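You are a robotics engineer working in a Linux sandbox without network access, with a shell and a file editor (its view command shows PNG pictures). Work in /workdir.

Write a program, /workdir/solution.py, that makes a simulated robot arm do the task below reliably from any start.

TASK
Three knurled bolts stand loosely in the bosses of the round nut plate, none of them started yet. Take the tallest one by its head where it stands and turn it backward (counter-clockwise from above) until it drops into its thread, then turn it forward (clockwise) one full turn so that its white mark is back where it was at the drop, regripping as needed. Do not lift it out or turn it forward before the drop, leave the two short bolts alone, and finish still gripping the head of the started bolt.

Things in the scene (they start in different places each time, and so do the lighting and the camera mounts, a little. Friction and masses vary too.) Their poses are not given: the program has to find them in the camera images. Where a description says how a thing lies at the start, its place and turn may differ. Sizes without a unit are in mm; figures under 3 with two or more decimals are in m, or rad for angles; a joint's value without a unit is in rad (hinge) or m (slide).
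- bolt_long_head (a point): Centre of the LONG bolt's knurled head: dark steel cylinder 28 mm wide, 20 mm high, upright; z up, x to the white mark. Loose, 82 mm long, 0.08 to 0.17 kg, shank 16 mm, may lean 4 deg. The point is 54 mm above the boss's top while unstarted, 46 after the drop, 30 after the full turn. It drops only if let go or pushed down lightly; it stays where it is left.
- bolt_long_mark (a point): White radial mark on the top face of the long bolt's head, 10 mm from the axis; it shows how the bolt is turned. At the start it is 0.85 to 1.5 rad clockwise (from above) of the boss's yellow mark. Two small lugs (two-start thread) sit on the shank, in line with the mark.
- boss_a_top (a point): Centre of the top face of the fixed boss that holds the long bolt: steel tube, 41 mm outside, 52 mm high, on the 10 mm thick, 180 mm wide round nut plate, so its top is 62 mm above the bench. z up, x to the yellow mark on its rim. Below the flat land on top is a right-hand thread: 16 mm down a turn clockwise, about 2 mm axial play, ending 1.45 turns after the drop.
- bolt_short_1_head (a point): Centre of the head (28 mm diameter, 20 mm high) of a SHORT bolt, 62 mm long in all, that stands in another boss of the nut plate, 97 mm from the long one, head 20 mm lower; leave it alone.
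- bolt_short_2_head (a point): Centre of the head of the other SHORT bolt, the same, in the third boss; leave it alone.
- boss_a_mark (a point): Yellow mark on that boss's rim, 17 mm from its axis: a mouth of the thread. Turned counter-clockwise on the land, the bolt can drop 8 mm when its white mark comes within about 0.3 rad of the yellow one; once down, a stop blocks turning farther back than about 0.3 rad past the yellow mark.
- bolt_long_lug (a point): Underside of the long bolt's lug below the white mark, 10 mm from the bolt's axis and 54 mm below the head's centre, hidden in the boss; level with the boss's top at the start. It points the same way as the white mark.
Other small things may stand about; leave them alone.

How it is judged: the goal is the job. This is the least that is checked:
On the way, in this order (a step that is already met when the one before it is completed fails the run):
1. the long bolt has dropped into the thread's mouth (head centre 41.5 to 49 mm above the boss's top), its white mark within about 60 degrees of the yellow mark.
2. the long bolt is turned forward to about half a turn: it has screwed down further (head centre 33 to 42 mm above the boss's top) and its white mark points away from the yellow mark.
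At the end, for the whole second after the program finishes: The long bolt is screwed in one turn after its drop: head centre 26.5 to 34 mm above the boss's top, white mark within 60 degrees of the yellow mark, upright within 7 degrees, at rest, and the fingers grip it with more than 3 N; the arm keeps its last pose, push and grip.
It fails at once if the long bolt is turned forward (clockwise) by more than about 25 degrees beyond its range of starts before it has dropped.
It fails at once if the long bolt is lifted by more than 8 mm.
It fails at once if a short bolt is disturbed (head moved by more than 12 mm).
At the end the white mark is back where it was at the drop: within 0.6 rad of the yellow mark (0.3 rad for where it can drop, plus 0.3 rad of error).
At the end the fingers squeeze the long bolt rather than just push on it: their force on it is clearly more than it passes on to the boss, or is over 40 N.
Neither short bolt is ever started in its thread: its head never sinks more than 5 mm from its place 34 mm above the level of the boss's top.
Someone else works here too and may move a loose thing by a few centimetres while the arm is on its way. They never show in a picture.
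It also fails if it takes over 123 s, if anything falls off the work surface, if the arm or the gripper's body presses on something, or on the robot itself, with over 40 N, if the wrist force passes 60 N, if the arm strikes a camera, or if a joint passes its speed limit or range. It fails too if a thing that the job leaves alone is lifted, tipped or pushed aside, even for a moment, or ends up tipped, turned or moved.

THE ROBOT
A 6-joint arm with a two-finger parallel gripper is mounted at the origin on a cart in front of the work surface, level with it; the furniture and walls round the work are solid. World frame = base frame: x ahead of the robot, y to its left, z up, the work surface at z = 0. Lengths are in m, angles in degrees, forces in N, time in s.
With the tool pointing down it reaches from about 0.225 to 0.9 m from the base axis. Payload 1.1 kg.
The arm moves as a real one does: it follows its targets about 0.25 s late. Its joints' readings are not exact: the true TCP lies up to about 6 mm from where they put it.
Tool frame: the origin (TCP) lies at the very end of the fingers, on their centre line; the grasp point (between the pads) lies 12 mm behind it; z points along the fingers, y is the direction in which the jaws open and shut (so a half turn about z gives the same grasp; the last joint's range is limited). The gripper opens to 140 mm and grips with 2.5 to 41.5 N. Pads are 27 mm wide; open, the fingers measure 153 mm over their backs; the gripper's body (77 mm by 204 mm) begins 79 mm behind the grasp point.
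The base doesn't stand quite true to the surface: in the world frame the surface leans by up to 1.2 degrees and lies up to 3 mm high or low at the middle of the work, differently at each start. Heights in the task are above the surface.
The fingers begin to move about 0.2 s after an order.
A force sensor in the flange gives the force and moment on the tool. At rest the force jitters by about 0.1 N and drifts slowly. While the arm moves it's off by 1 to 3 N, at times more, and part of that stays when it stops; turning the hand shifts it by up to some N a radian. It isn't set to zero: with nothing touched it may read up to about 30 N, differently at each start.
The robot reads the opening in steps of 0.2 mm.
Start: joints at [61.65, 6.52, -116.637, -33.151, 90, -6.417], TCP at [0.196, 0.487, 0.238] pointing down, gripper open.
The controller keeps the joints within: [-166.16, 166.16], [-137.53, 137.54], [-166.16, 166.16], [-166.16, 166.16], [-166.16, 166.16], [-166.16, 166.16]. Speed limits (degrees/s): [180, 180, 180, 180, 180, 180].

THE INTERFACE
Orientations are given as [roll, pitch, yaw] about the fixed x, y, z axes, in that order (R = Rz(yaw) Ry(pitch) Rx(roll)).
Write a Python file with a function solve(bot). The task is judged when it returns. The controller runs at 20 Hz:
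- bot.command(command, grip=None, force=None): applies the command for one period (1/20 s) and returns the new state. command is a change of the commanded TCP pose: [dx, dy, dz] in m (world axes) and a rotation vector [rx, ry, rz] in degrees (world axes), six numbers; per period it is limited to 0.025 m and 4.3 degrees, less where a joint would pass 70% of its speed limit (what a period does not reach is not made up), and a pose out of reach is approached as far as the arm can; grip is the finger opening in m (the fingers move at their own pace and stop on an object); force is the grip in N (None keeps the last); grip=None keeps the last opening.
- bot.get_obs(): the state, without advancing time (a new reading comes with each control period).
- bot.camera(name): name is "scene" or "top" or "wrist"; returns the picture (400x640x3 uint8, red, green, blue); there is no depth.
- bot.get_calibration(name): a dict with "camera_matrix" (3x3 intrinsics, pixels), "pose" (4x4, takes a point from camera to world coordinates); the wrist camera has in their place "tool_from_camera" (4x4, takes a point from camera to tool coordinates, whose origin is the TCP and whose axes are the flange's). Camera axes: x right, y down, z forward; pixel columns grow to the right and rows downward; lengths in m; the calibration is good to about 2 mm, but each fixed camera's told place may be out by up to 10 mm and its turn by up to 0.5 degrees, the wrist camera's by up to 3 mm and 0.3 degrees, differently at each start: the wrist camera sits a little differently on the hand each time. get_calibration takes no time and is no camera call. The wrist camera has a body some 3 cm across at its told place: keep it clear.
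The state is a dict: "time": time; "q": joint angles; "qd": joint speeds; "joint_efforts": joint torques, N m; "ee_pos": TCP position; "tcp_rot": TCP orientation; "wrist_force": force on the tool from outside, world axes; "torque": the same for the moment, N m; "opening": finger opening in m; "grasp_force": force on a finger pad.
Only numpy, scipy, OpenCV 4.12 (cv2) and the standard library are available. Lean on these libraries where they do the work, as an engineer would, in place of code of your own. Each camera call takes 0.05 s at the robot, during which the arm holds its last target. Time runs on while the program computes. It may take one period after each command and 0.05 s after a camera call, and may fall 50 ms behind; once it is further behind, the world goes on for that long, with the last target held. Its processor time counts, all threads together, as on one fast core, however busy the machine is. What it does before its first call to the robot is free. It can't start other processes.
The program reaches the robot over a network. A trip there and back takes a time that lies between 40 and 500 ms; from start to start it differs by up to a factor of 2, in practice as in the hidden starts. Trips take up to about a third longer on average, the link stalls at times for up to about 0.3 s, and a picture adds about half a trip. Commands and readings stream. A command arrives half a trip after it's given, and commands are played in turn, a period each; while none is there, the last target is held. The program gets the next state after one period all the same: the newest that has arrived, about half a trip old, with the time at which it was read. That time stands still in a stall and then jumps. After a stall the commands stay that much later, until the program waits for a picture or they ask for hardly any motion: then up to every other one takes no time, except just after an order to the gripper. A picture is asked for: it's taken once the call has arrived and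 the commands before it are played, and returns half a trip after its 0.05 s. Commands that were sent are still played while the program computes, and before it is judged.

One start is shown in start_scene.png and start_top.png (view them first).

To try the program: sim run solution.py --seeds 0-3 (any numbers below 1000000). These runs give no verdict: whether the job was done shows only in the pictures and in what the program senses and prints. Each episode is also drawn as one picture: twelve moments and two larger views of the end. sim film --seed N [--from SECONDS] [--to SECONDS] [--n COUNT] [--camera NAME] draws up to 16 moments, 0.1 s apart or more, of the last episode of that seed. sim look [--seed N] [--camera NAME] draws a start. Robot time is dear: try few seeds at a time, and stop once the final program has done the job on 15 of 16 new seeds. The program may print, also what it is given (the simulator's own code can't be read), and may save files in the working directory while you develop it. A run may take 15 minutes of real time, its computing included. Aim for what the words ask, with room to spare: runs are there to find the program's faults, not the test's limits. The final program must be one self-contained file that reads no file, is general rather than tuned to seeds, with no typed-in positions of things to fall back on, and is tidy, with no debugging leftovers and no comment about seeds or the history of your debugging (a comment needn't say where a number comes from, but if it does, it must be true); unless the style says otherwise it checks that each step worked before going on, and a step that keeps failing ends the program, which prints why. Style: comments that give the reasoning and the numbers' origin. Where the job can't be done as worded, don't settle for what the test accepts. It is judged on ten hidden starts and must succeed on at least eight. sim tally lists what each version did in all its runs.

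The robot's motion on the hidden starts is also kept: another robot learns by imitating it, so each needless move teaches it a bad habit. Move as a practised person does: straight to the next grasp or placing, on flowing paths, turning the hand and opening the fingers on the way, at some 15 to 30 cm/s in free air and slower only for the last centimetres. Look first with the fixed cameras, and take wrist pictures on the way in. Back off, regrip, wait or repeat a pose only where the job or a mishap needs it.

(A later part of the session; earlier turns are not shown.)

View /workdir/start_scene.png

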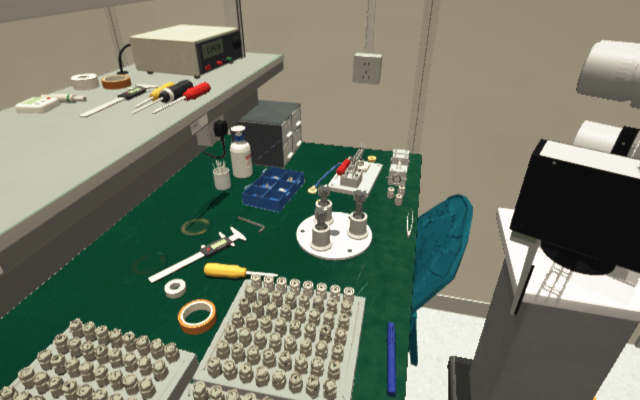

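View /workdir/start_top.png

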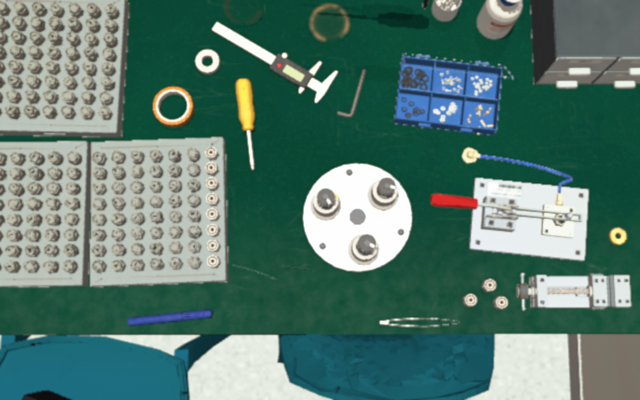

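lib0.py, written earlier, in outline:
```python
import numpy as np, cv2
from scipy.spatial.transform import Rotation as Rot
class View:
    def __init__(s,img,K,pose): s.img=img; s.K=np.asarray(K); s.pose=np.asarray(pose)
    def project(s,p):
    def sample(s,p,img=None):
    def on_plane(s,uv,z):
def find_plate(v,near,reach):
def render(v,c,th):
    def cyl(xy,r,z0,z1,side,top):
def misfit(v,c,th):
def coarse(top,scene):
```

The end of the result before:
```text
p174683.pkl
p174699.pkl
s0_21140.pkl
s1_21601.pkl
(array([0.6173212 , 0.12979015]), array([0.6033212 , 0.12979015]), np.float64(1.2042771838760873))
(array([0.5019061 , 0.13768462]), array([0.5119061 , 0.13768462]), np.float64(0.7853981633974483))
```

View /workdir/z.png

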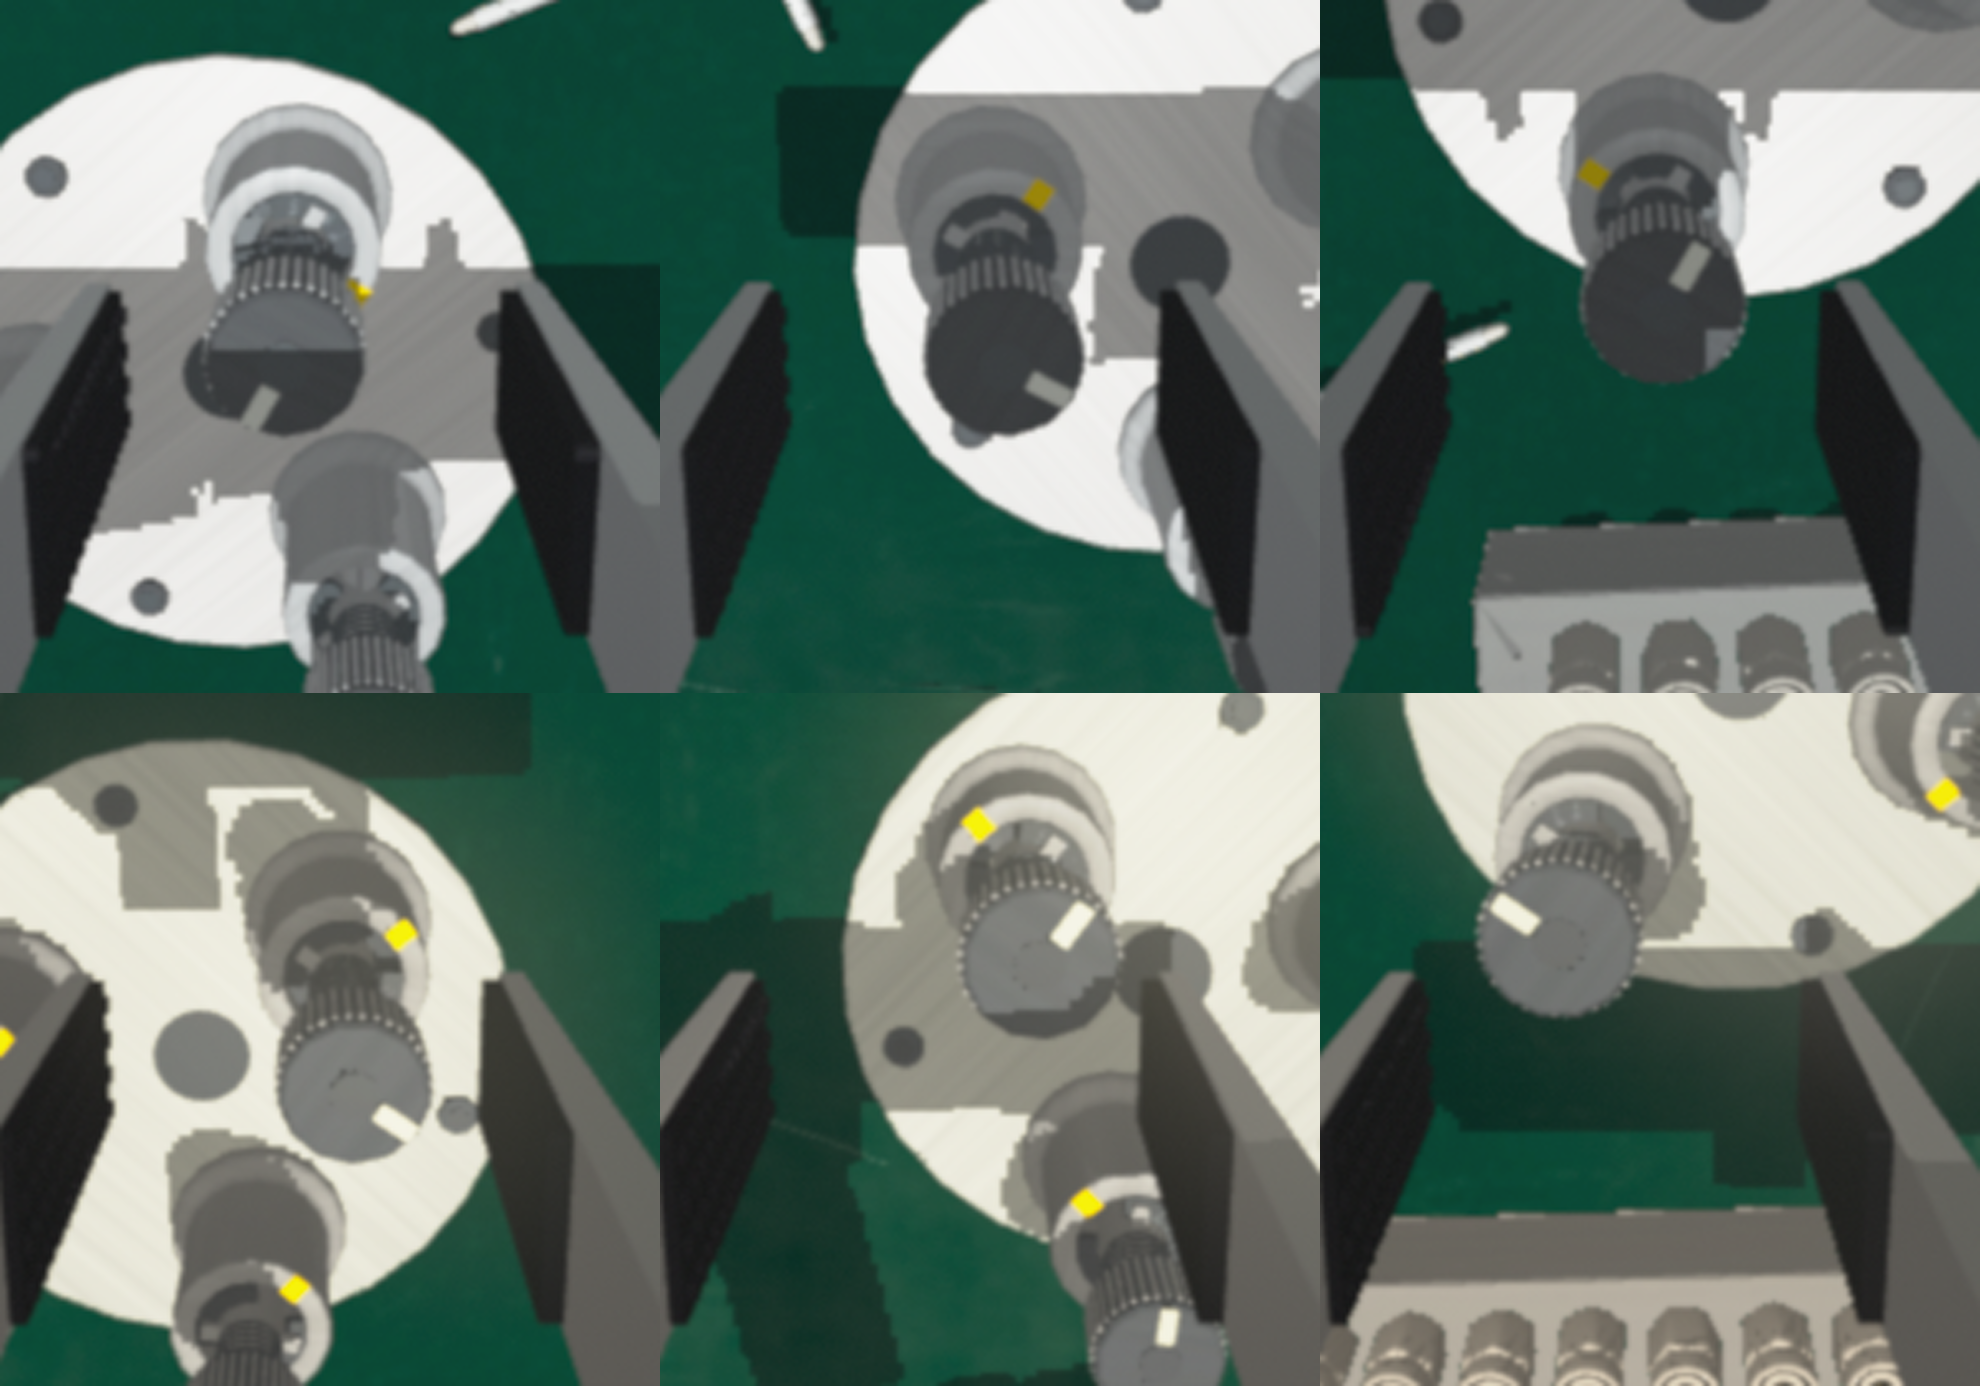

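```bash
cd /workdir; cat > fit0.py <<'E'
from lib0 import *
from scipy.optimize import least_squares
import pickle,glob
def toolT(o):
    T=np.eye(4); T[:3,:3]=Rot.from_euler('xyz',o['tcp_rot'],degrees=True).as_matrix(); T[:3,3]=o['ee_pos']; return T
def wview(D,i):
    im,o=D['w'][i]; return View(im,D['wrist_c']['camera_matrix'],toolT(o)@D['wrist_c']['tool_from_camera'])
E
python3 - <<'E'
from fit0 import *
R=[]
for f in sorted(glob.glob('d/p*')):
    D=pickle.load(open(f,'rb')); c,c2,th=D['coarse']; row=[]
    for i in (0,2,3):
        v=wview(D,i); cc,s=find_plate(v,c,.05); print(cc,s)
        g=np.arange(-.1,.1,.00033)
        P=np.stack(np.broadcast_arrays(cc[0]-g[:,None],cc[1]-g[None],.01),-1)
        row.append(v.sample(P)[...,::-1])
    R.append(cv2.hconcat(row))
cv2.imwrite('z.png',cv2.vconcat(R))
E
```

View /workdir/z.png

```text
[0.6133212  0.12179015] 0.6917004
[0.6093212  0.12579015] 0.69367033
[0.6133212  0.12779015] 0.69239014
[0.5099061  0.11968462] 0.674136
[0.5099061  0.12568462] 0.6646331
[0.5139061  0.12368462] 0.7458864
```

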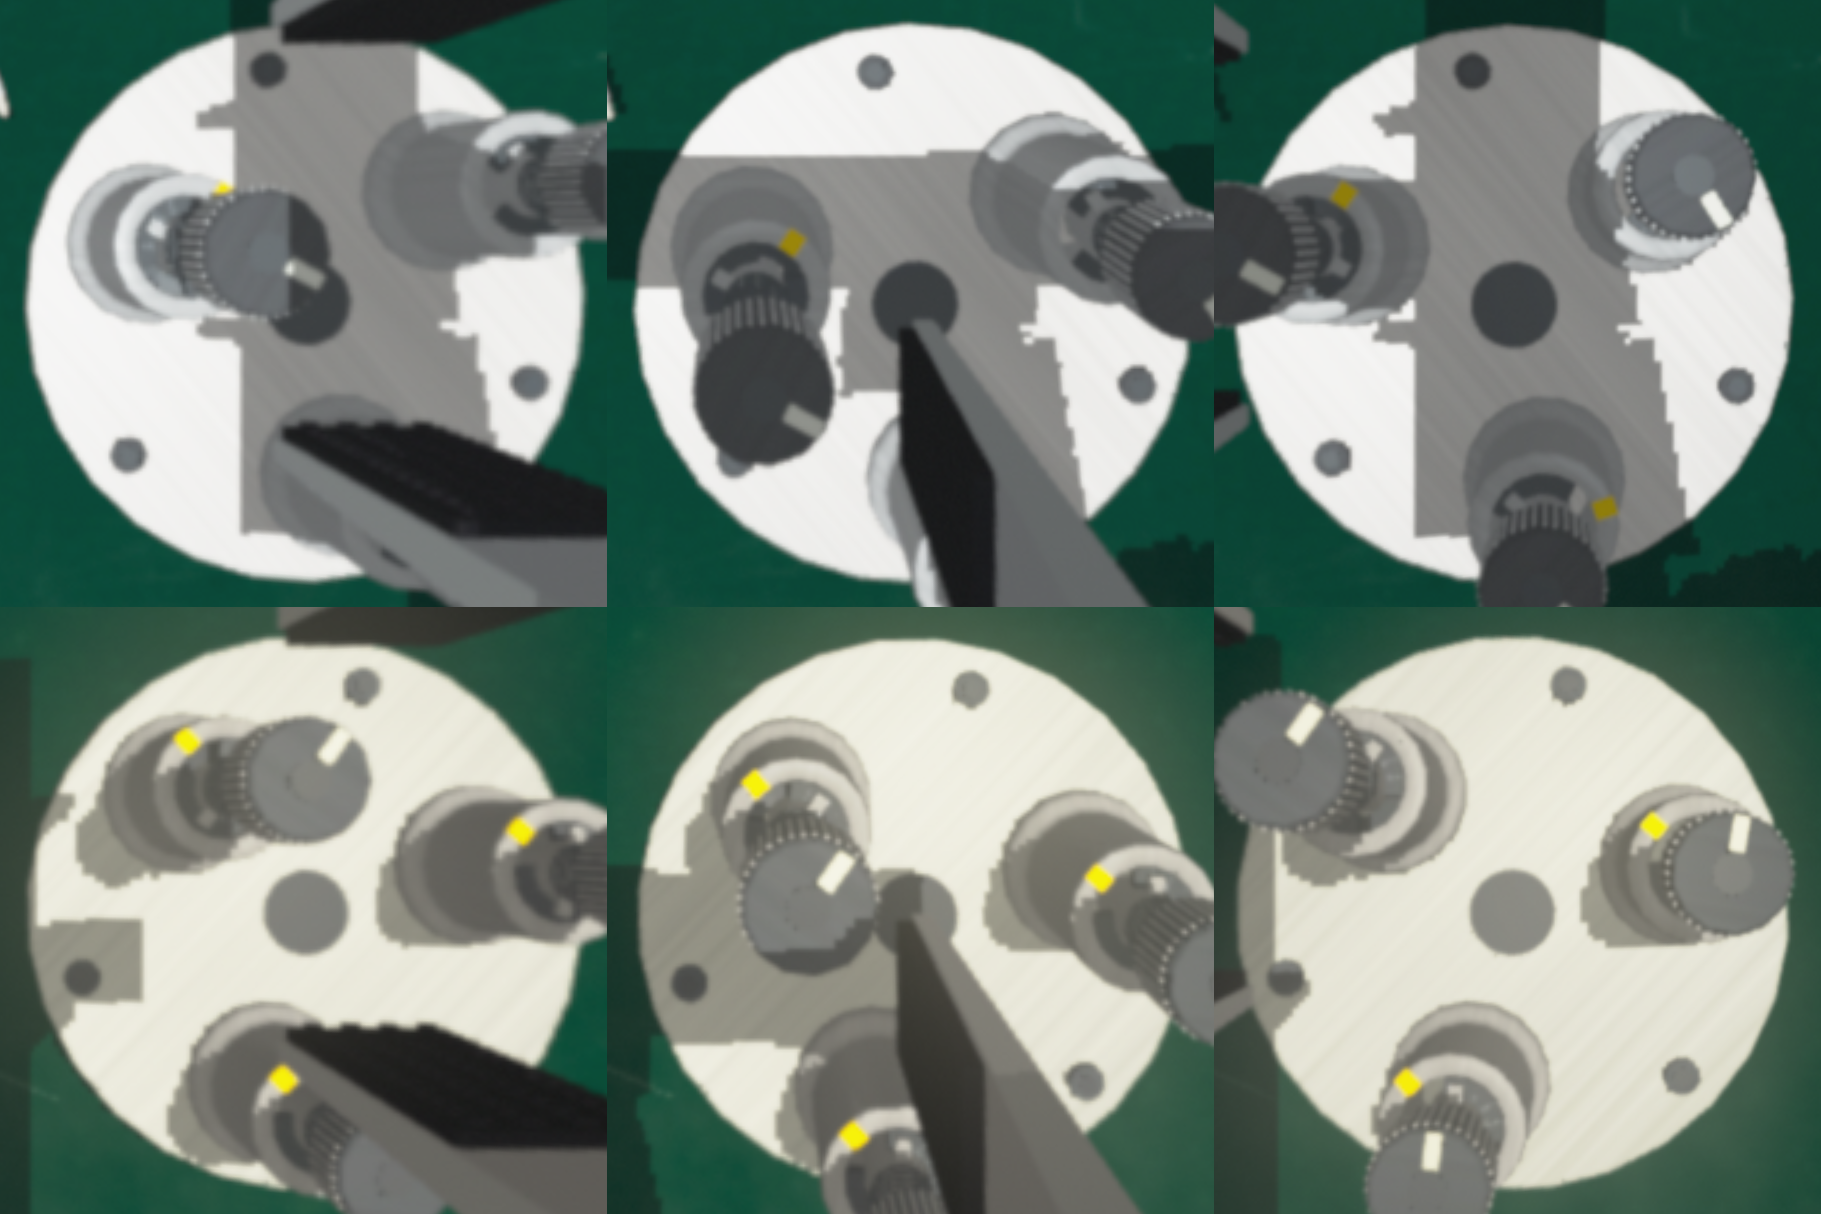

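```bash
cd /workdir; cat >> fit0.py <<'E'
DIM=dict(Rp=.0897,Rc=.014,Rs=.0055,Ps=.076,zs=.011,Rf=.0255,zf=.015,Rb=.0205,Ri=.014,Rh=.0142,Pb=.056,zb=.062)
def polar(r,a): return np.stack(np.broadcast_arrays(r*np.cos(a),r*np.sin(a),0.),-1)
def frame(x): return Rot.from_rotvec([x[3],x[4],0]).as_matrix()@Rot.from_rotvec([0,0,x[5]]).as_matrix()
Z=np.array([0,0,1.])
def model(x,d):
    B=polar(d['Pb'],np.arange(3)*2*np.pi/3); H=B[0]+x[6:9]
    circ=[(.01*Z,d['Rp'],112,1),(.0102*Z,d['Rc'],20,-1),(H+.01*Z,d['Rh'],40,0)]
    for k in range(3):
        circ+=[(polar(d['Ps'],(2*k+1)*np.pi/3)+d['zs']*Z,d['Rs'],10,-1),(B[k]+d['zf']*Z,d['Rf'],36,-1),(B[k]+d['zb']*Z,d['Rb'],36,0),(B[k]+d['zb']*Z,d['Ri'],24,-1)]
    P=[];T=[];S=[];I=[]
    for i,(c,r,n,s) in enumerate(circ):
        a=np.arange(n)*2*np.pi/n; P.append(c+polar(r,a)); T.append(polar(1,a)); S+=[s]*n; I+=[i]*n
    sol=[(b,d['Rb']-.0003,.01,d['zb']-.0005) for b in B]+[(b,d['Rf']-.0003,.01,d['zf']-.0005) for b in B]+[(b,.011,.062,.11) for b in B]+[(b,.018,.085,.107) for b in B[1:]]+[(H,d['Rh']+.001,H[2]-.01,H[2]+.0095)]
    return np.vstack(P),np.vstack(T),np.array(S),np.array(I),sol
def hidden(P,eye,sol):
    D=eye-P; h=np.zeros(len(P),bool)
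    for c,r,z0,z1 in sol:
        t0=np.maximum((z0-P[:,2])/D[:,2],0); t1=(z1-P[:,2])/D[:,2]
        t=np.clip(((c-P)[:,:2]*D[:,:2]).sum(1)/(D[:,:2]**2).sum(1),t0,t1)
        h|=(t1>0)&(np.linalg.norm((P+t[:,None]*D-c)[:,:2],axis=1)<r)
    return h
def handmask(D,o):
    v=View(None,D['wrist_c']['camera_matrix'],D['wrist_c']['tool_from_camera']); m=np.zeros((400,640),np.uint8); m[318:]=1
    w=o['opening']/2
    for s in(-1,1):
        p=[(x,s*(w+y),z) for x in(-.018,.018) for y,z in((-.004,.004),(.011,.004),(-.004,-.08),(.035,-.08))]
        cv2.fillConvexPoly(m,cv2.convexHull(np.int32(v.project(np.array(p)))),1)
    return m
def edges(v,gray,mask,x,d,reach):
    P,N,S,I,sol=model(x,d); R=frame(x)
    eye=(v.pose[:3,3]-x[:3])@R
    W=P@R.T+x[:3]; uv=v.project(W); t=v.project(W+1e-4*np.cross(Z,N)@R.T)-uv; n=np.c_[t[:,1],-t[:,0]]; n/=np.linalg.norm(n,axis=1)[:,None]
    n*=np.sign(((v.project(W+1e-4*N@R.T)-uv)*n).sum(1))[:,None]
    ok=~hidden(P,eye,sol)&(cv2.remap(mask,uv[None].astype(np.float32),None,cv2.INTER_NEAREST,borderValue=1)[0]==0)
    ok&=~((I==2)&((N*(eye-P)).sum(1)>0.3*np.linalg.norm((eye-P)[:,:2],axis=1)))
    s=np.arange(-reach-1,reach+1.01,.5)
    pr=cv2.remap(gray,(uv[:,None]+s[None,:,None]*n[:,None]).astype(np.float32),None,cv2.INTER_CUBIC)
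    g=pr[:,:-2]-pr[:,2:]; s=s[1:-1]; g=np.where(S[:,None]==0,abs(g),g*S[:,None])
    pk=(g[:,1:-1]>=g[:,:-2])&(g[:,1:-1]>g[:,2:])&(g[:,1:-1]>4)
    sc=pk*np.sqrt(np.maximum(g[:,1:-1],0))*np.exp(-.5*(s[1:-1]/reach*1.5)**2)
    j=sc.argmax(1)+1; r=np.arange(len(j)); a,b,c=g[r,j-1],g[r,j],g[r,j+1]
    off=s[j]+.25*(a-c)/np.minimum(a-2*b+c,-1e-6)
    good=ok&(sc.max(1)>0)
    return np.flatnonzero(good),(uv+off[:,None]*n)[good],n[good],np.minimum(b[good]/20,1),ok
def resid(v,x,d,E):
    idx,q,n,w,_=E; P=model(x,d)[0][idx]
    return ((v.project(P@frame(x).T+x[:3])-q)*n).sum(1)*w
def fit(v,mask,x0,d=DIM):
    gray=v.img[...,0].astype(np.float32); x=x0.copy()
    sig=np.array([.05,.05,.02,.02,.02,.5,.004,.004,.002])
    for reach in(6,4,3,2,1.5,1.5):
        E=edges(v,gray,mask,x,d,reach)
        x=least_squares(lambda y:np.r_[resid(v,y,d,E),.3*(y-x0)/sig],x,loss='cauchy',f_scale=reach/5,x_scale=sig,max_nfev=8).x
    return x,E
def draw(v,x,d,E,box,k=4):
    x0,y0,x1,y1=box
    im=cv2.resize(v.img[y0:y1,x0:x1,::-1],None,fx=k,fy=k,interpolation=cv2.INTER_CUBIC)
    uv=v.project(model(x,d)[0]@frame(x).T+x[:3])
    for p in uv[E[4]]: cv2.circle(im,np.int32(np.round((p-[x0,y0]+.5)*k-.5)),1,(0,0,255),-1)
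    return im
E
cat > t1.py <<'E'
from fit0 import *
np.set_printoptions(precision=2,suppress=True,linewidth=160)
R=[];ALL=[]
for f in sorted(glob.glob('d/p*')):
    D=pickle.load(open(f,'rb')); c,c2,th=D['coarse']; row=[]
    for i in range(4):
        v=wview(D,i); cc,s=find_plate(v,c,.05); m=handmask(D,D['w'][i][1])
        x,E=fit(v,m,np.r_[cc,0,0,0,th,0,0,.116]); ALL.append((v,x,E))
        b=frame(x)@[.056,0,.062]+x[:3]
        print(b*1e3,np.degrees(x[3:6]),x[6:]*1e3,len(E[0]),E[4].sum(),np.median(abs(resid(v,x,DIM,E))))
        u=v.project(x[:3]).astype(int)
        if i!=1: row.append(draw(v,x,DIM,E,(u[0]-110,u[1]-110,u[0]+110,u[1]+110),3))
    R.append(cv2.hconcat(row))
cv2.imwrite('z.png',cv2.vconcat(R))
keys=[k for k in DIM if k not in('Pb','zb')]
def f(y):
    d=dict(DIM); d.update(zip(keys,y[:len(keys)])); X=y[len(keys):].reshape(-1,9)
    return np.concatenate([resid(v,x,d,E) for (v,_,E),x in zip(ALL,X)]+[(X[:,8]-.116)*3000])
r=least_squares(f,np.r_[[DIM[k] for k in keys],np.concatenate([a[1] for a in ALL])],loss='cauchy',f_scale=.3,x_scale='jac',max_nfev=20)
print(dict(zip(keys,np.round(r.x*1e3,2))))
for x in r.x[len(keys):].reshape(-1,9): print((frame(x)@[.056,0,.062]+x[:3])*1e3,np.degrees(x[3:6]),x[6:]*1e3)
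E
python3 t1.py
```

View /workdir/z.png

```text
[633.36 176.21  71.11] [ 0.59 -0.08 70.13] [ -2.4   -0.65 108.58] 239 241 0.2096522289942764
[633.44 176.37  70.18] [ 0.68 -0.03 70.09] [ -3.01  -0.96 108.25] 190 199 0.22370206531402878
[630.8  177.65  70.55] [ 0.95 -0.3  69.89] [ -0.53   1.15 110.95] 245 248 0.25474831127262004
[632.02 180.39  70.15] [ 0.76 -0.63 69.94] [ -1.51  -1.19 119.25] 296 298 0.26758481500427883
[549.1  161.42  66.47] [ 0.04  0.6  46.21] [ -0.45  -1.05 110.63] 267 272 0.26274120090832553
[548.92 161.89  66.25] [ 0.11  0.55 46.29] [ -0.72  -1.57 110.53] 211 218 0.29379050668279705
[549.04 165.3   66.37] [ 0.29  0.3  46.  ] [ -0.07   0.46 110.93] 254 255 0.296502797452689
[552.99 165.36  65.63] [-0.09  0.32 45.78] [ -1.38  -1.33 120.24] 291 294 0.3033301551845058
{'Rp': np.float64(89.93), 'Rc': np.float64(13.78), 'Rs': np.float64(5.83), 'Ps': np.float64(75.94), 'zs': np.float64(12.14), 'Rf': np.float64(25.8), 'zf': np.float64(12.74), 'Rb': np.float64(19.96), 'Ri': np.float64(14.19), 'Rh': np.float64(13.88)}
[633.42 175.8   70.48] [ 0.67 -0.04 70.08] [ -0.08   0.13 114.88]
[633.46 175.92  69.43] [ 0.63  0.02 70.02] [ -1.05  -0.34 112.87]
[630.49 177.51  69.71] [ 0.92 -0.21 70.02] [  0.46  -0.72 116.2 ]
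[632.06 180.54  69.47] [ 0.68 -0.5  70.02] [ -2.98  -1.66 123.8 ]
[549.19 161.2   65.58] [-0.1   0.75 46.18] [  0.45   0.39 116.  ]
[549.17 161.55  65.25] [-0.11  0.84 46.18] [  0.33   0.48 116.  ]
[549.13 165.4   65.22] [ 0.04  0.79 46.08] [ -0.22   0.41 114.29]
[553.13 165.59  64.81] [-0.07  0.65 46.07] [ -2.98  -1.65 124.98]
```

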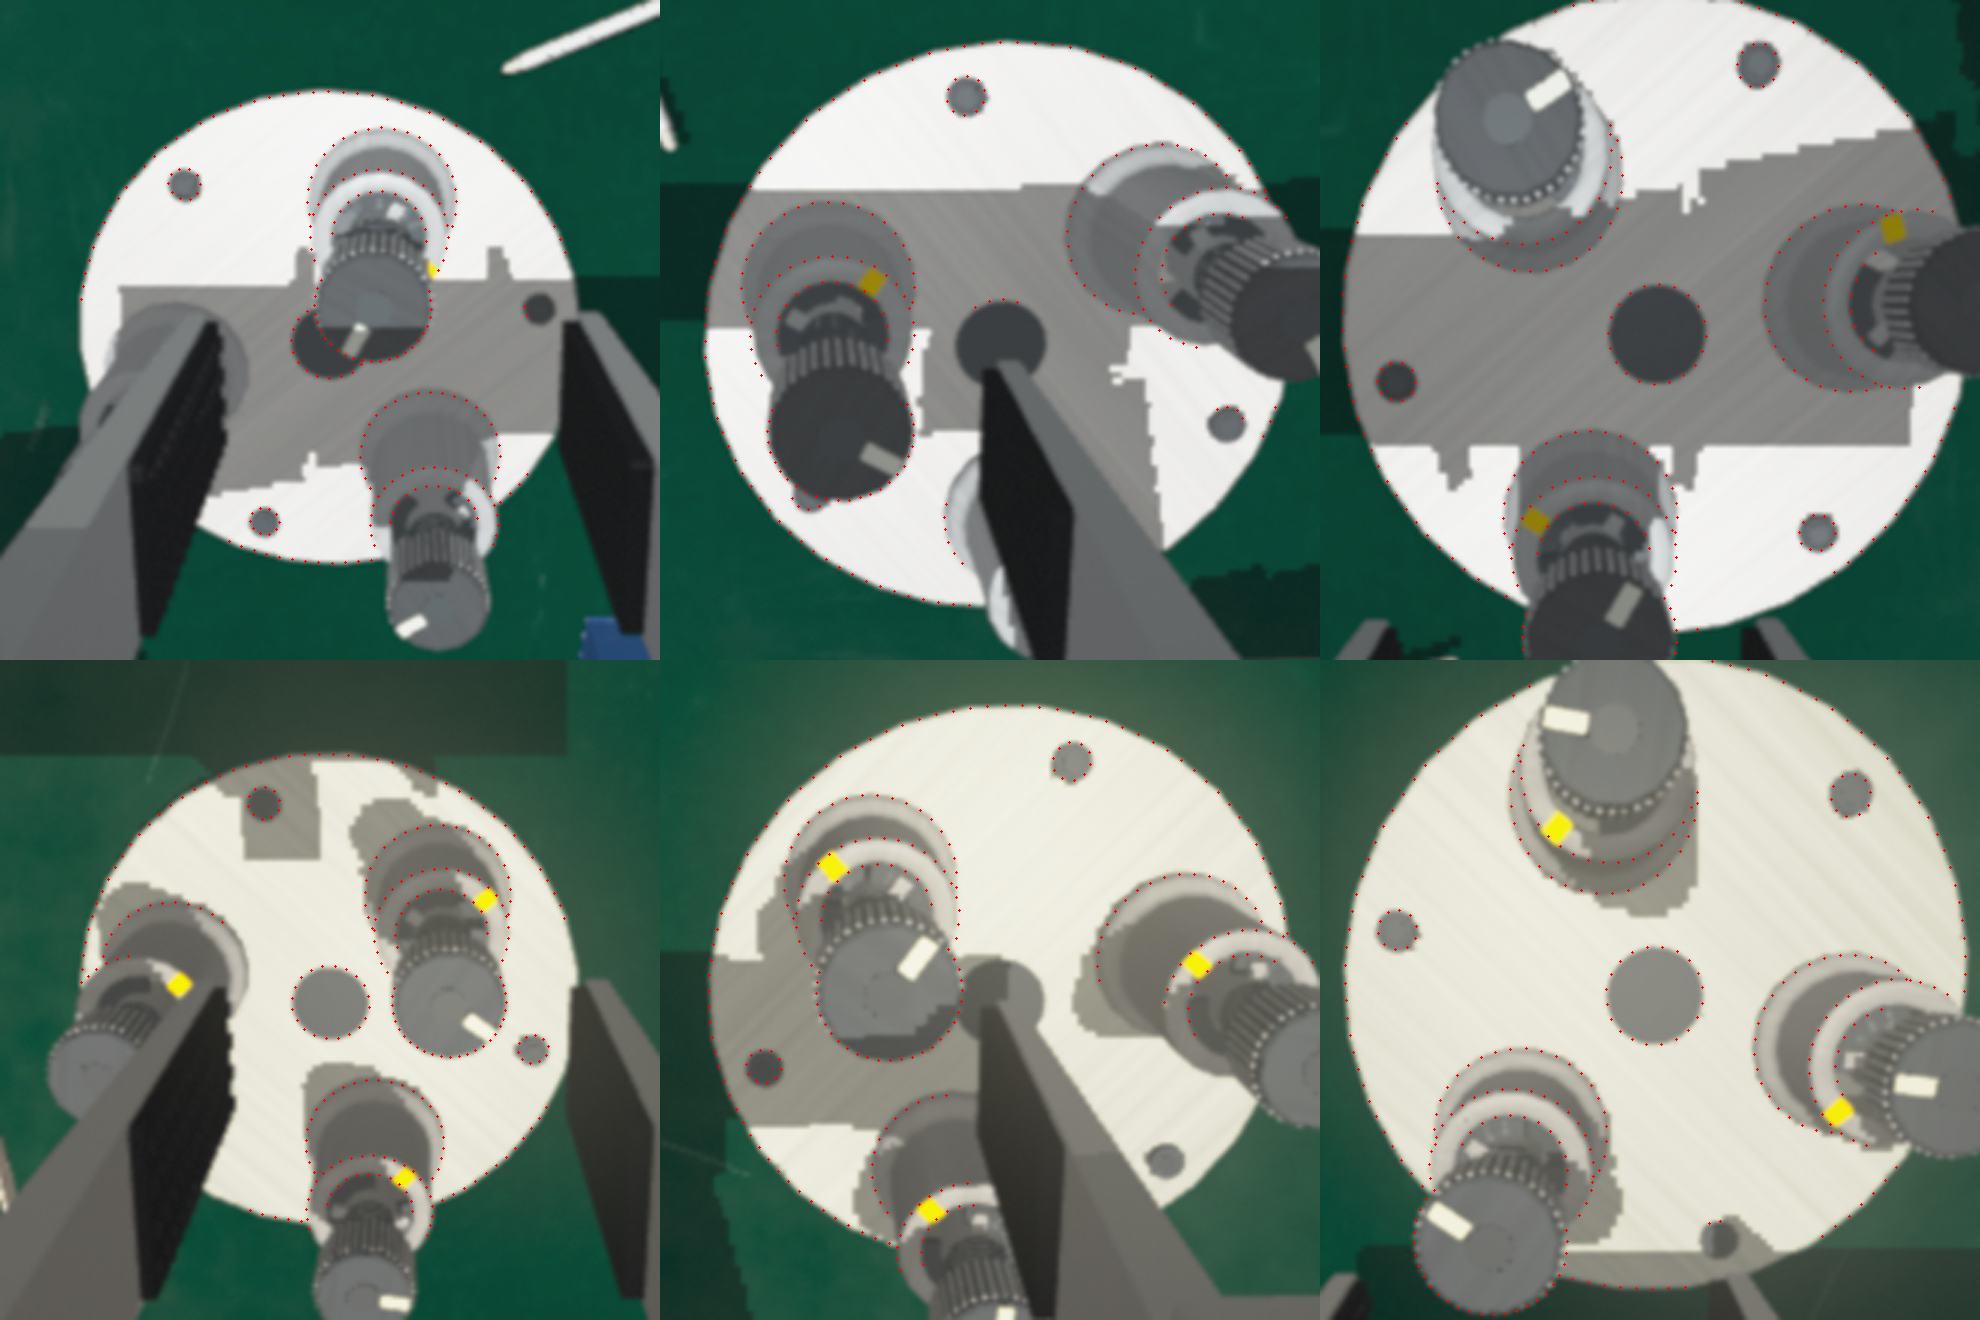

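```bash
cd /workdir; cat > t2.py <<'E'
from fit0 import *
R=[]
for f in sorted(glob.glob('d/p*')):
    D=pickle.load(open(f,'rb')); im,o=D['w'][1]; print(o['opening'])
    v=View(None,D['wrist_c']['camera_matrix'],D['wrist_c']['tool_from_camera']); w=o['opening']/2;k=6;x0,y0=170,210
    z=cv2.resize((255*(im[y0:370,x0:470,::-1]/255)**.6).astype(np.uint8),None,fx=k,fy=k,interpolation=cv2.INTER_CUBIC)
    for s in(-1,1):
        for x in(-.0135,.0135):
            for zz in np.arange(0,-.07,-.01):
                cv2.circle(z,np.int32((v.project([x,s*w,zz])-[x0,y0]+.5)*k),2,(0,0,255),-1)
    R.append(z)
cv2.imwrite('z.png',cv2.vconcat(R))
E
python3 t2.py
```

View /workdir/z.png

```text
0.06006
0.06006
```

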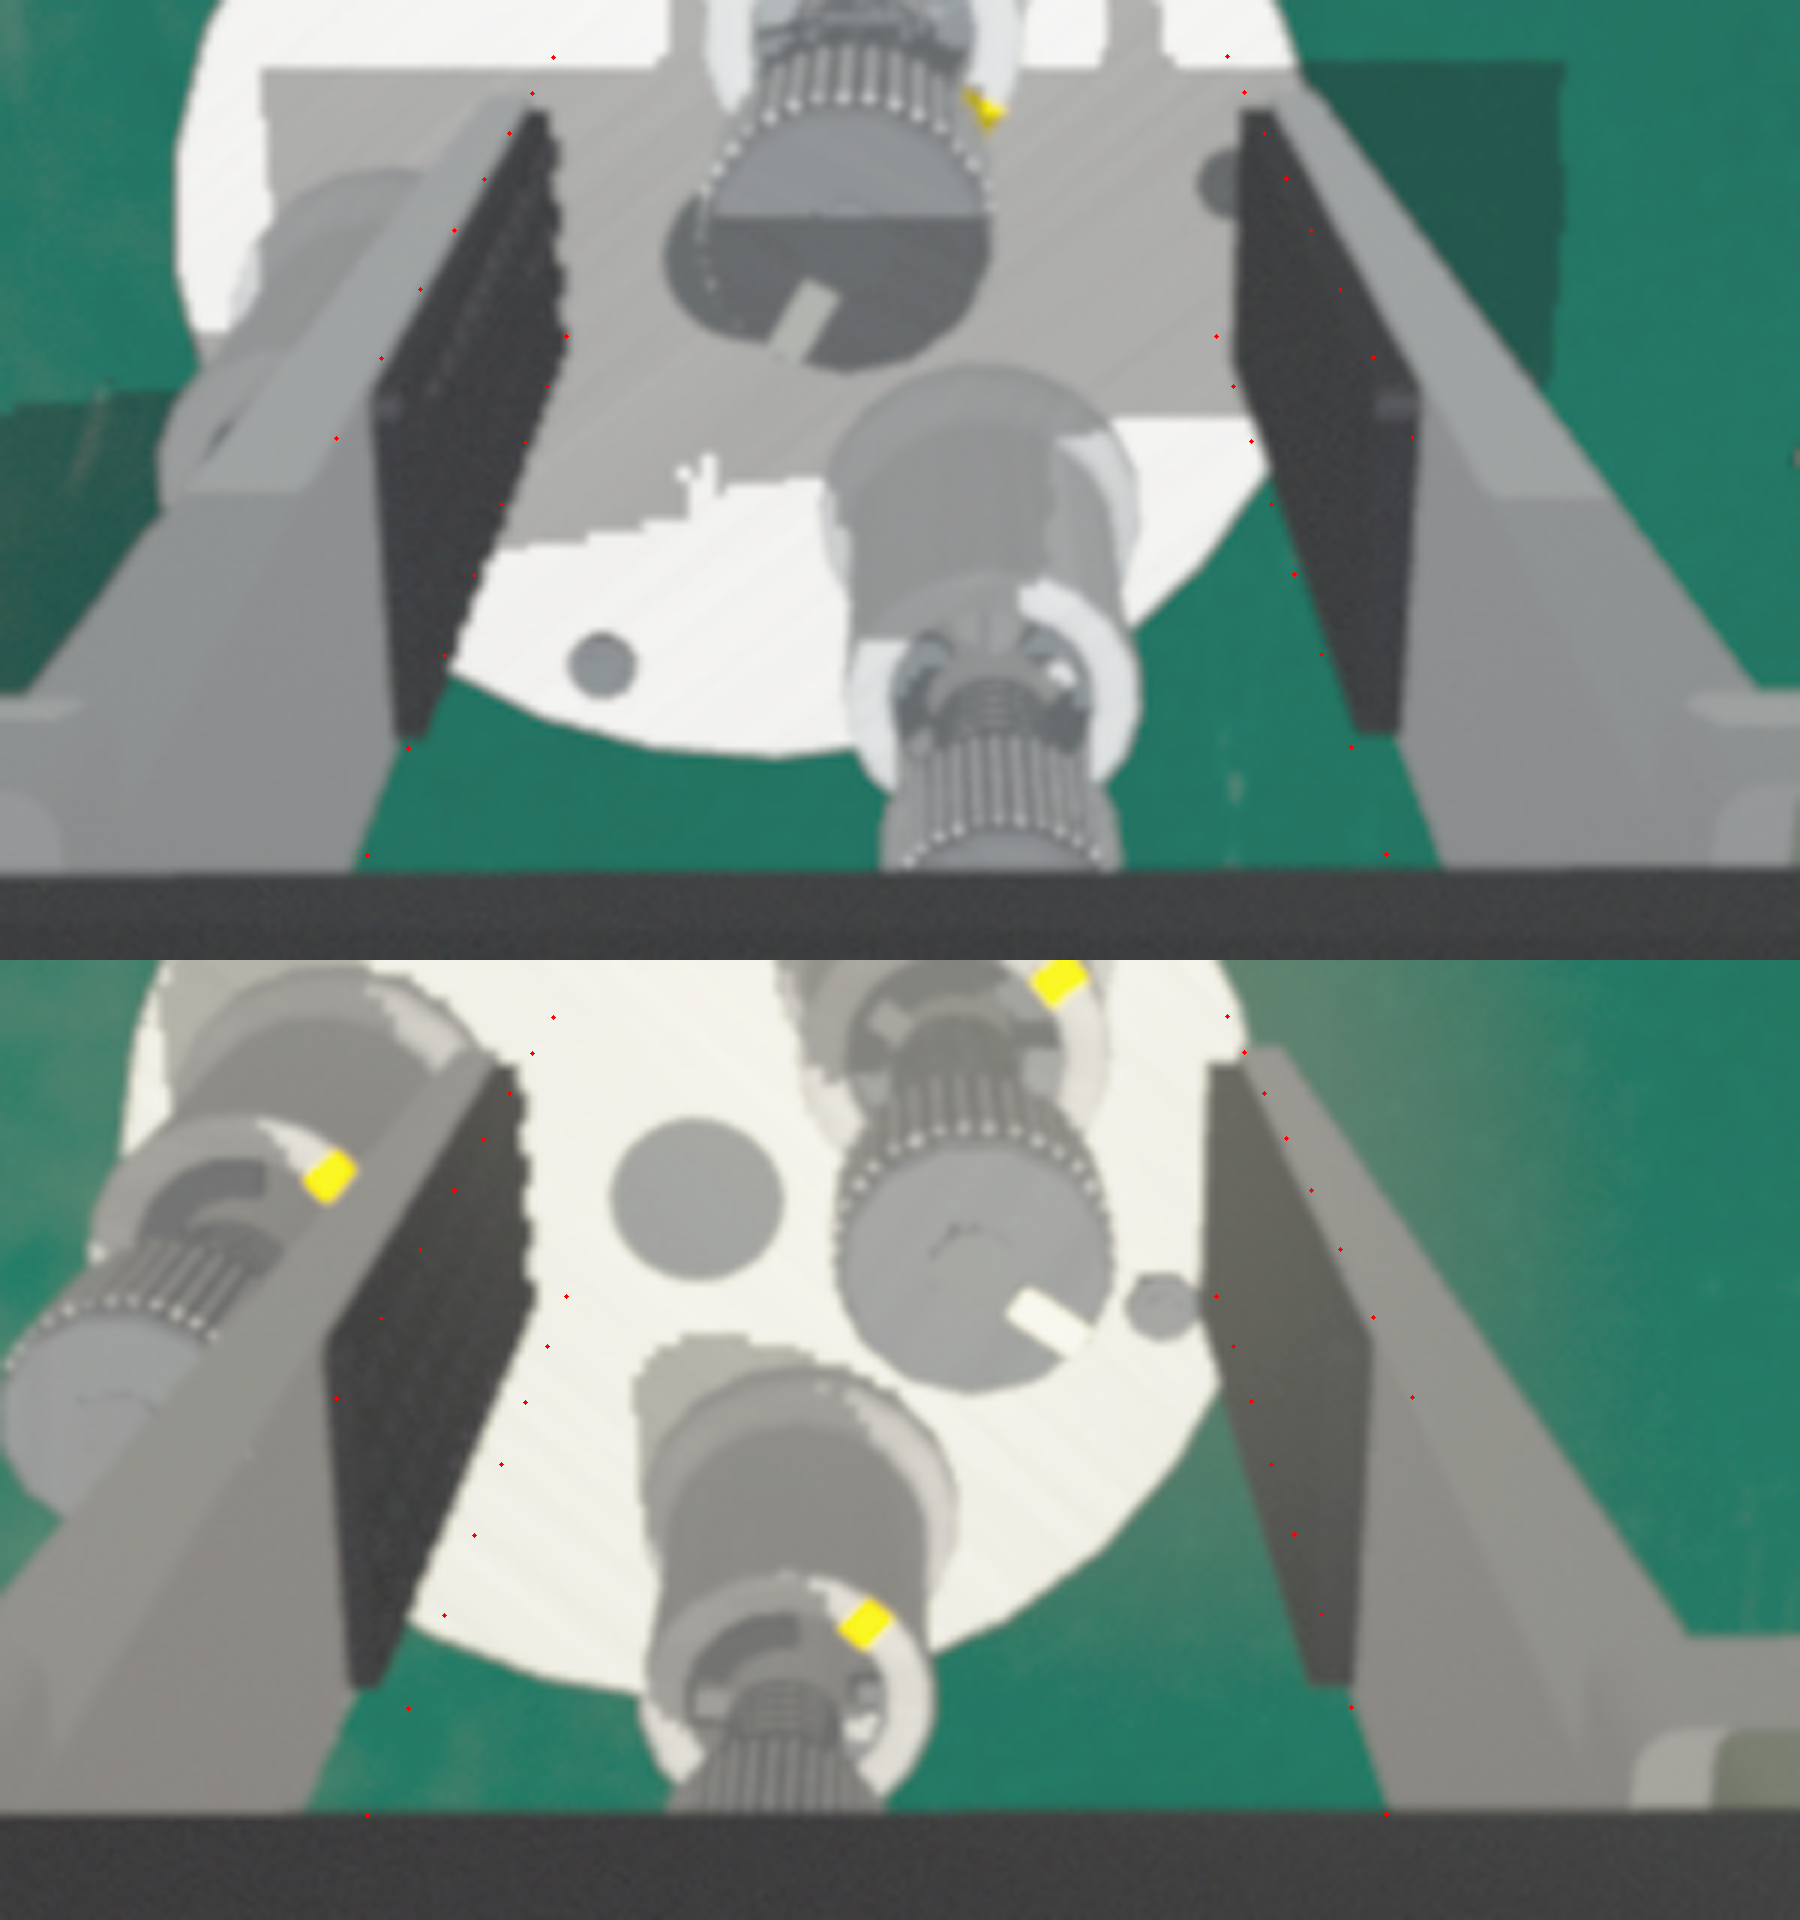

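```bash
cd /workdir; cat >> fit0.py <<'E'
PAD=dict(x0=.011,x1=.0125,y0=0.,y1=.0026,z0=-.001,z1=-.052)
def padpts(p,w):
    x0,x1,y0,y1,z0,z1=p.values(); P=[];T=[]
    c=np.array([(x0,y0,z0),(x0,y1,z0),(x1,y1,z1),(-x1,y1,z1),(-x1,y0,z1),(-x0,y0,z0)])+[0,w/2,0]
    for i,n in enumerate((1,14,12,1,14,10)):
        a,b=c[i],c[(i+1)%6]; u=np.array([.5]) if n==1 else np.linspace(.12,.88,n)
        P.append(a+u[:,None]*(b-a)); T.append(np.tile(b-a,(n,1)))
    P=np.vstack(P);T=np.vstack(T); return np.r_[P,P*[1,-1,1]],np.r_[T,T*[1,-1,1]]
def camT(T0,e):
    T=np.array(T0); T[:3,3]+=e[:3]; T[:3,:3]=Rot.from_rotvec(e[3:]).as_matrix()@T[:3,:3]; return T
def padedges(im,K,T,w,p,reach):
    v=View(im,K,T); P,Tn=padpts(p,w); uv=v.project(P); t=v.project(P+1e-3*Tn)-uv; n=np.c_[t[:,1],-t[:,0]]; n/=np.linalg.norm(n,axis=1)[:,None]
    h=len(P)//2; cen=np.repeat([uv[:h].mean(0),uv[h:].mean(0)],h,0); n*=np.sign(((uv-cen)*n).sum(1))[:,None]
    gray=im.max(2).astype(np.float32)
    s=np.arange(-reach-1,reach+1.01,.5)
    pr=cv2.remap(gray,(uv[:,None]+s[None,:,None]*n[:,None]).astype(np.float32),None,cv2.INTER_CUBIC)
    g=pr[:,2:]-pr[:,:-2]; s=s[1:-1]
    pk=(g[:,1:-1]>=g[:,:-2])&(g[:,1:-1]>g[:,2:])&(g[:,1:-1]>4)
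    sc=pk*np.sqrt(np.maximum(g[:,1:-1],0))*np.exp(-.5*(s[1:-1]/reach*1.5)**2)
    j=sc.argmax(1)+1; r=np.arange(len(j)); a,b,c=g[r,j-1],g[r,j],g[r,j+1]
    off=s[j]+.25*(a-c)/np.minimum(a-2*b+c,-1e-6); good=sc.max(1)>0
    return np.flatnonzero(good),(uv+off[:,None]*n)[good],n[good],np.minimum(b[good]/15,1)
def padres(K,T,w,p,E):
    return ((View(None,K,T).project(padpts(p,w)[0][E[0]])-E[1])*E[2]).sum(1)*E[3]
SIG=np.array([.002]*3+[.003]*3)
def padfit(im,K,T0,w,p):
    e=np.zeros(6)
    for reach in(9,5,3,2):
        E=padedges(im,K,camT(T0,e),w,p,reach)
        e=least_squares(lambda y:np.r_[padres(K,camT(T0,y),w,p,E),.5*y/SIG],e,loss='cauchy',f_scale=reach/5,x_scale=SIG).x
    return e,E
E
cat > t3.py <<'E'
from fit0 import *
np.set_printoptions(precision=2,suppress=True,linewidth=160)
DIM.update(Rp=.0899,Rc=.0138,Rs=.0058,zs=.012,Rf=.0258,zf=.0128,Rb=.020,Ri=.0142,Rh=.014)
S=[]
for f in sorted(glob.glob('d/p*')):
    D=pickle.load(open(f,'rb')); c,c2,th=D['coarse']; K=D['wrist_c']['camera_matrix']; T0=D['wrist_c']['tool_from_camera'];L=[]
    for i in range(1,4):
        v=wview(D,i); cc,s=find_plate(v,c,.05); o=D['w'][i][1]; m=handmask(D,o)
        x,E=fit(v,m,np.r_[cc,0,0,0,th,0,0,.116]); e,PE=padfit(v.img,K,T0,o['opening'],PAD); print(e*1e3,np.median(abs(padres(K,camT(T0,e),o['opening'],PAD,PE))))
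        L.append((o,E,PE))
    S.append((L,x,e))
def f(y):
    p=dict(zip(PAD,y[:6])); out=[(y[:6]-list(PAD.values()))/.003]
    for (L,_,_),z in zip(S,y[6:].reshape(-1,15)):
        T=camT(T0,z[9:]); out+=[z[9:]/SIG,[(z[8]-.116)*3000]]
        for o,E,PE in L: out+=[resid(View(None,K,toolT(o)@T),z[:9],DIM,E),padres(K,T,o['opening'],p,PE)]
    return np.concatenate(out)
r=least_squares(f,np.r_[list(PAD.values()),np.concatenate([np.r_[s[1],s[2]] for s in S])],loss='soft_l1',f_scale=.3,x_scale='jac',max_nfev=40)
print(r.x[:6]*1e3); p=dict(zip(PAD,r.x[:6]))
for z,fn in zip(r.x[6:].reshape(-1,15),sorted(glob.glob('d/p*'))):
    print('joint',(frame(z)@[.056,0,.062]+z[:3])*1e3,np.degrees(z[3:6]),z[6:]*1e3)
    D=pickle.load(open(fn,'rb'))
    for i in range(4):
        im,o=D['w'][i]; e,PE=padfit(im,K,T0,o['opening'],p); v=View(im,K,toolT(o)@camT(T0,e))
        x,E=fit(v,handmask(D,o),np.r_[z[:8],.116]); rr=padres(K,camT(T0,e),o['opening'],p,PE)
        print('     ',(frame(x)@[.056,0,.062]+x[:3])*1e3,np.degrees(x[3:6]),x[6:]*1e3,e*1e3,np.median(abs(rr)))
    print(rr)
E
python3 t3.py
```

```text
[  1.89  -3.42   5.89 -14.87   0.17  -6.88] 0.3075830640565836
[ 1.94 -2.73  5.93 -8.78 -0.21 -8.02] 0.32218742231417463
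[  1.92  -3.32   5.87 -16.54   0.73  -2.6 ] 0.22059386752159327
[  1.55  -0.15   5.53 -11.13  -0.17  -9.66] 0.28500103453700065
[  1.49  -0.29   5.5  -16.39   0.78  -1.98] 0.19564722348467461
[ 1.55  1.12  5.76 -0.96 -1.27 -9.77] 0.3326719279435162
[ 11.95  12.1    0.12   2.77  -2.02 -56.76]
joint [632.86 178.16  68.89] [ 0.69 -0.21 70.58] [  0.23  -0.06 115.14   2.17  -2.18   0.67  -3.39   0.54 -10.02]
      [633.54 177.91  69.88] [ 0.71 -0.38 70.72] [ -0.77   0.01 112.61] [  2.2   -2.7    0.7   -6.52  -0.01 -11.32] 0.1649138359094937
      [633.26 178.01  68.78] [ 0.69 -0.33 70.64] [ -1.44  -0.37 111.64] [  2.2   -2.65   0.74  -6.48  -0.14 -10.82] 0.1929092472224806
      [632.78 177.87  69.15] [ 0.59 -0.23 70.56] [  0.13  -0.05 114.26] [ 2.25 -2.47  0.7  -5.76  0.12 -9.55] 0.15473137725865915
      [632.35 178.22  68.82] [ 0.64 -0.04 70.51] [ -2.72  -1.42 122.57] [ 2.25 -2.55  0.67 -7.11  0.31 -8.23] 0.16569074801027478
[-0.29 -0.15 -0.35 -0.51 -0.47 -0.34 -0.17 -0.15 -0.01 -0.22 -0.33 -0.16 -0.04 -0.09 -0.08  0.21  0.02  0.23  0.16  0.02 -0.12  0.01 -0.01 -0.11 -0.17 -0.24
 -0.17 -0.08 -0.19 -0.08 -0.15 -0.28 -0.08 -0.2  -0.03 -0.16  0.01 -0.17 -0.31 -0.13 -0.09 -0.1   0.15  0.09 -0.08 -0.14 -0.12 -0.12 -0.06 -0.1  -0.19 -0.33
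  0.56  0.23  0.39  0.37  0.07  0.23  0.21  0.33  0.02  0.11  0.07 -0.06  0.1   0.19 -0.06 -0.27 -0.01 -0.15 -0.13 -0.03  0.02 -0.04  0.04  0.17  0.19  0.22
  0.34 -0.92  0.64  0.27  0.03  0.25  0.58  0.18 -0.19  0.28 -0.04  0.13 -0.04  0.03  0.32  0.23 -0.43  1.08 -0.38  0.41  1.36  0.1  -0.21  0.58 -0.34  0.79]
joint [551.27 163.6   64.85] [-0.04  0.7  46.8 ] [  0.31   0.03 115.56   1.56   1.04   0.26  -0.49   1.79 -11.85]
      [552.28 163.18  65.41] [-0.05  0.38 46.84] [  0.31   0.12 114.77] [  1.8    0.34   0.34  -6.06   0.34 -11.38] 0.19852825935242574
      [551.75 163.36  65.  ] [-0.07  0.58 46.87] [ -0.08  -0.08 114.25] [  1.75   0.58   0.4   -3.92  -0.02 -11.94] 0.22861137253498356
      [551.17 162.97  65.07] [-0.21  0.71 46.59] [  0.12   0.04 114.94] [ 1.73  0.69  0.27 -4.79  0.94 -8.76] 0.1914146302991121
      [550.87 163.92  64.52] [-0.14  0.8  46.7 ] [ -2.6   -1.59 123.67] [  1.66   0.78   0.29  -3.28   0.64 -10.54] 0.17955813310524715
[-0.62 -0.41 -0.34 -0.44 -0.37 -0.35 -0.2  -0.08 -0.16 -0.31 -0.36 -0.32 -0.3   0.09 -0.03  0.05  0.1   0.25  0.13  0.    0.09  0.03  0.01 -0.17 -0.23 -0.25
 -0.17  0.16 -0.18  0.02 -0.36 -0.27 -0.08 -0.23  0.07 -0.33 -0.37 -0.26 -0.17 -0.21 -0.16 -0.21 -0.16 -0.11 -0.18 -0.04 -0.09 -0.24 -0.15 -0.26 -0.15 -0.26
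  0.54  0.27  0.15  0.09  0.28  0.1   0.35  0.19  0.35  0.13  0.18 -0.01  0.05  0.16  0.15 -0.15 -0.2  -0.08 -0.01 -0.04 -0.16 -0.08  0.11  0.06  0.11  0.35
  0.24 -1.48  0.56  0.38  0.13  0.43  0.45  0.16  0.25 -0.11  0.26  0.11 -0.   -0.23 -0.06 -0.13  0.29  0.57 -0.2   0.23  0.6  -0.05  0.21  0.7  -0.06  0.6 ]
```

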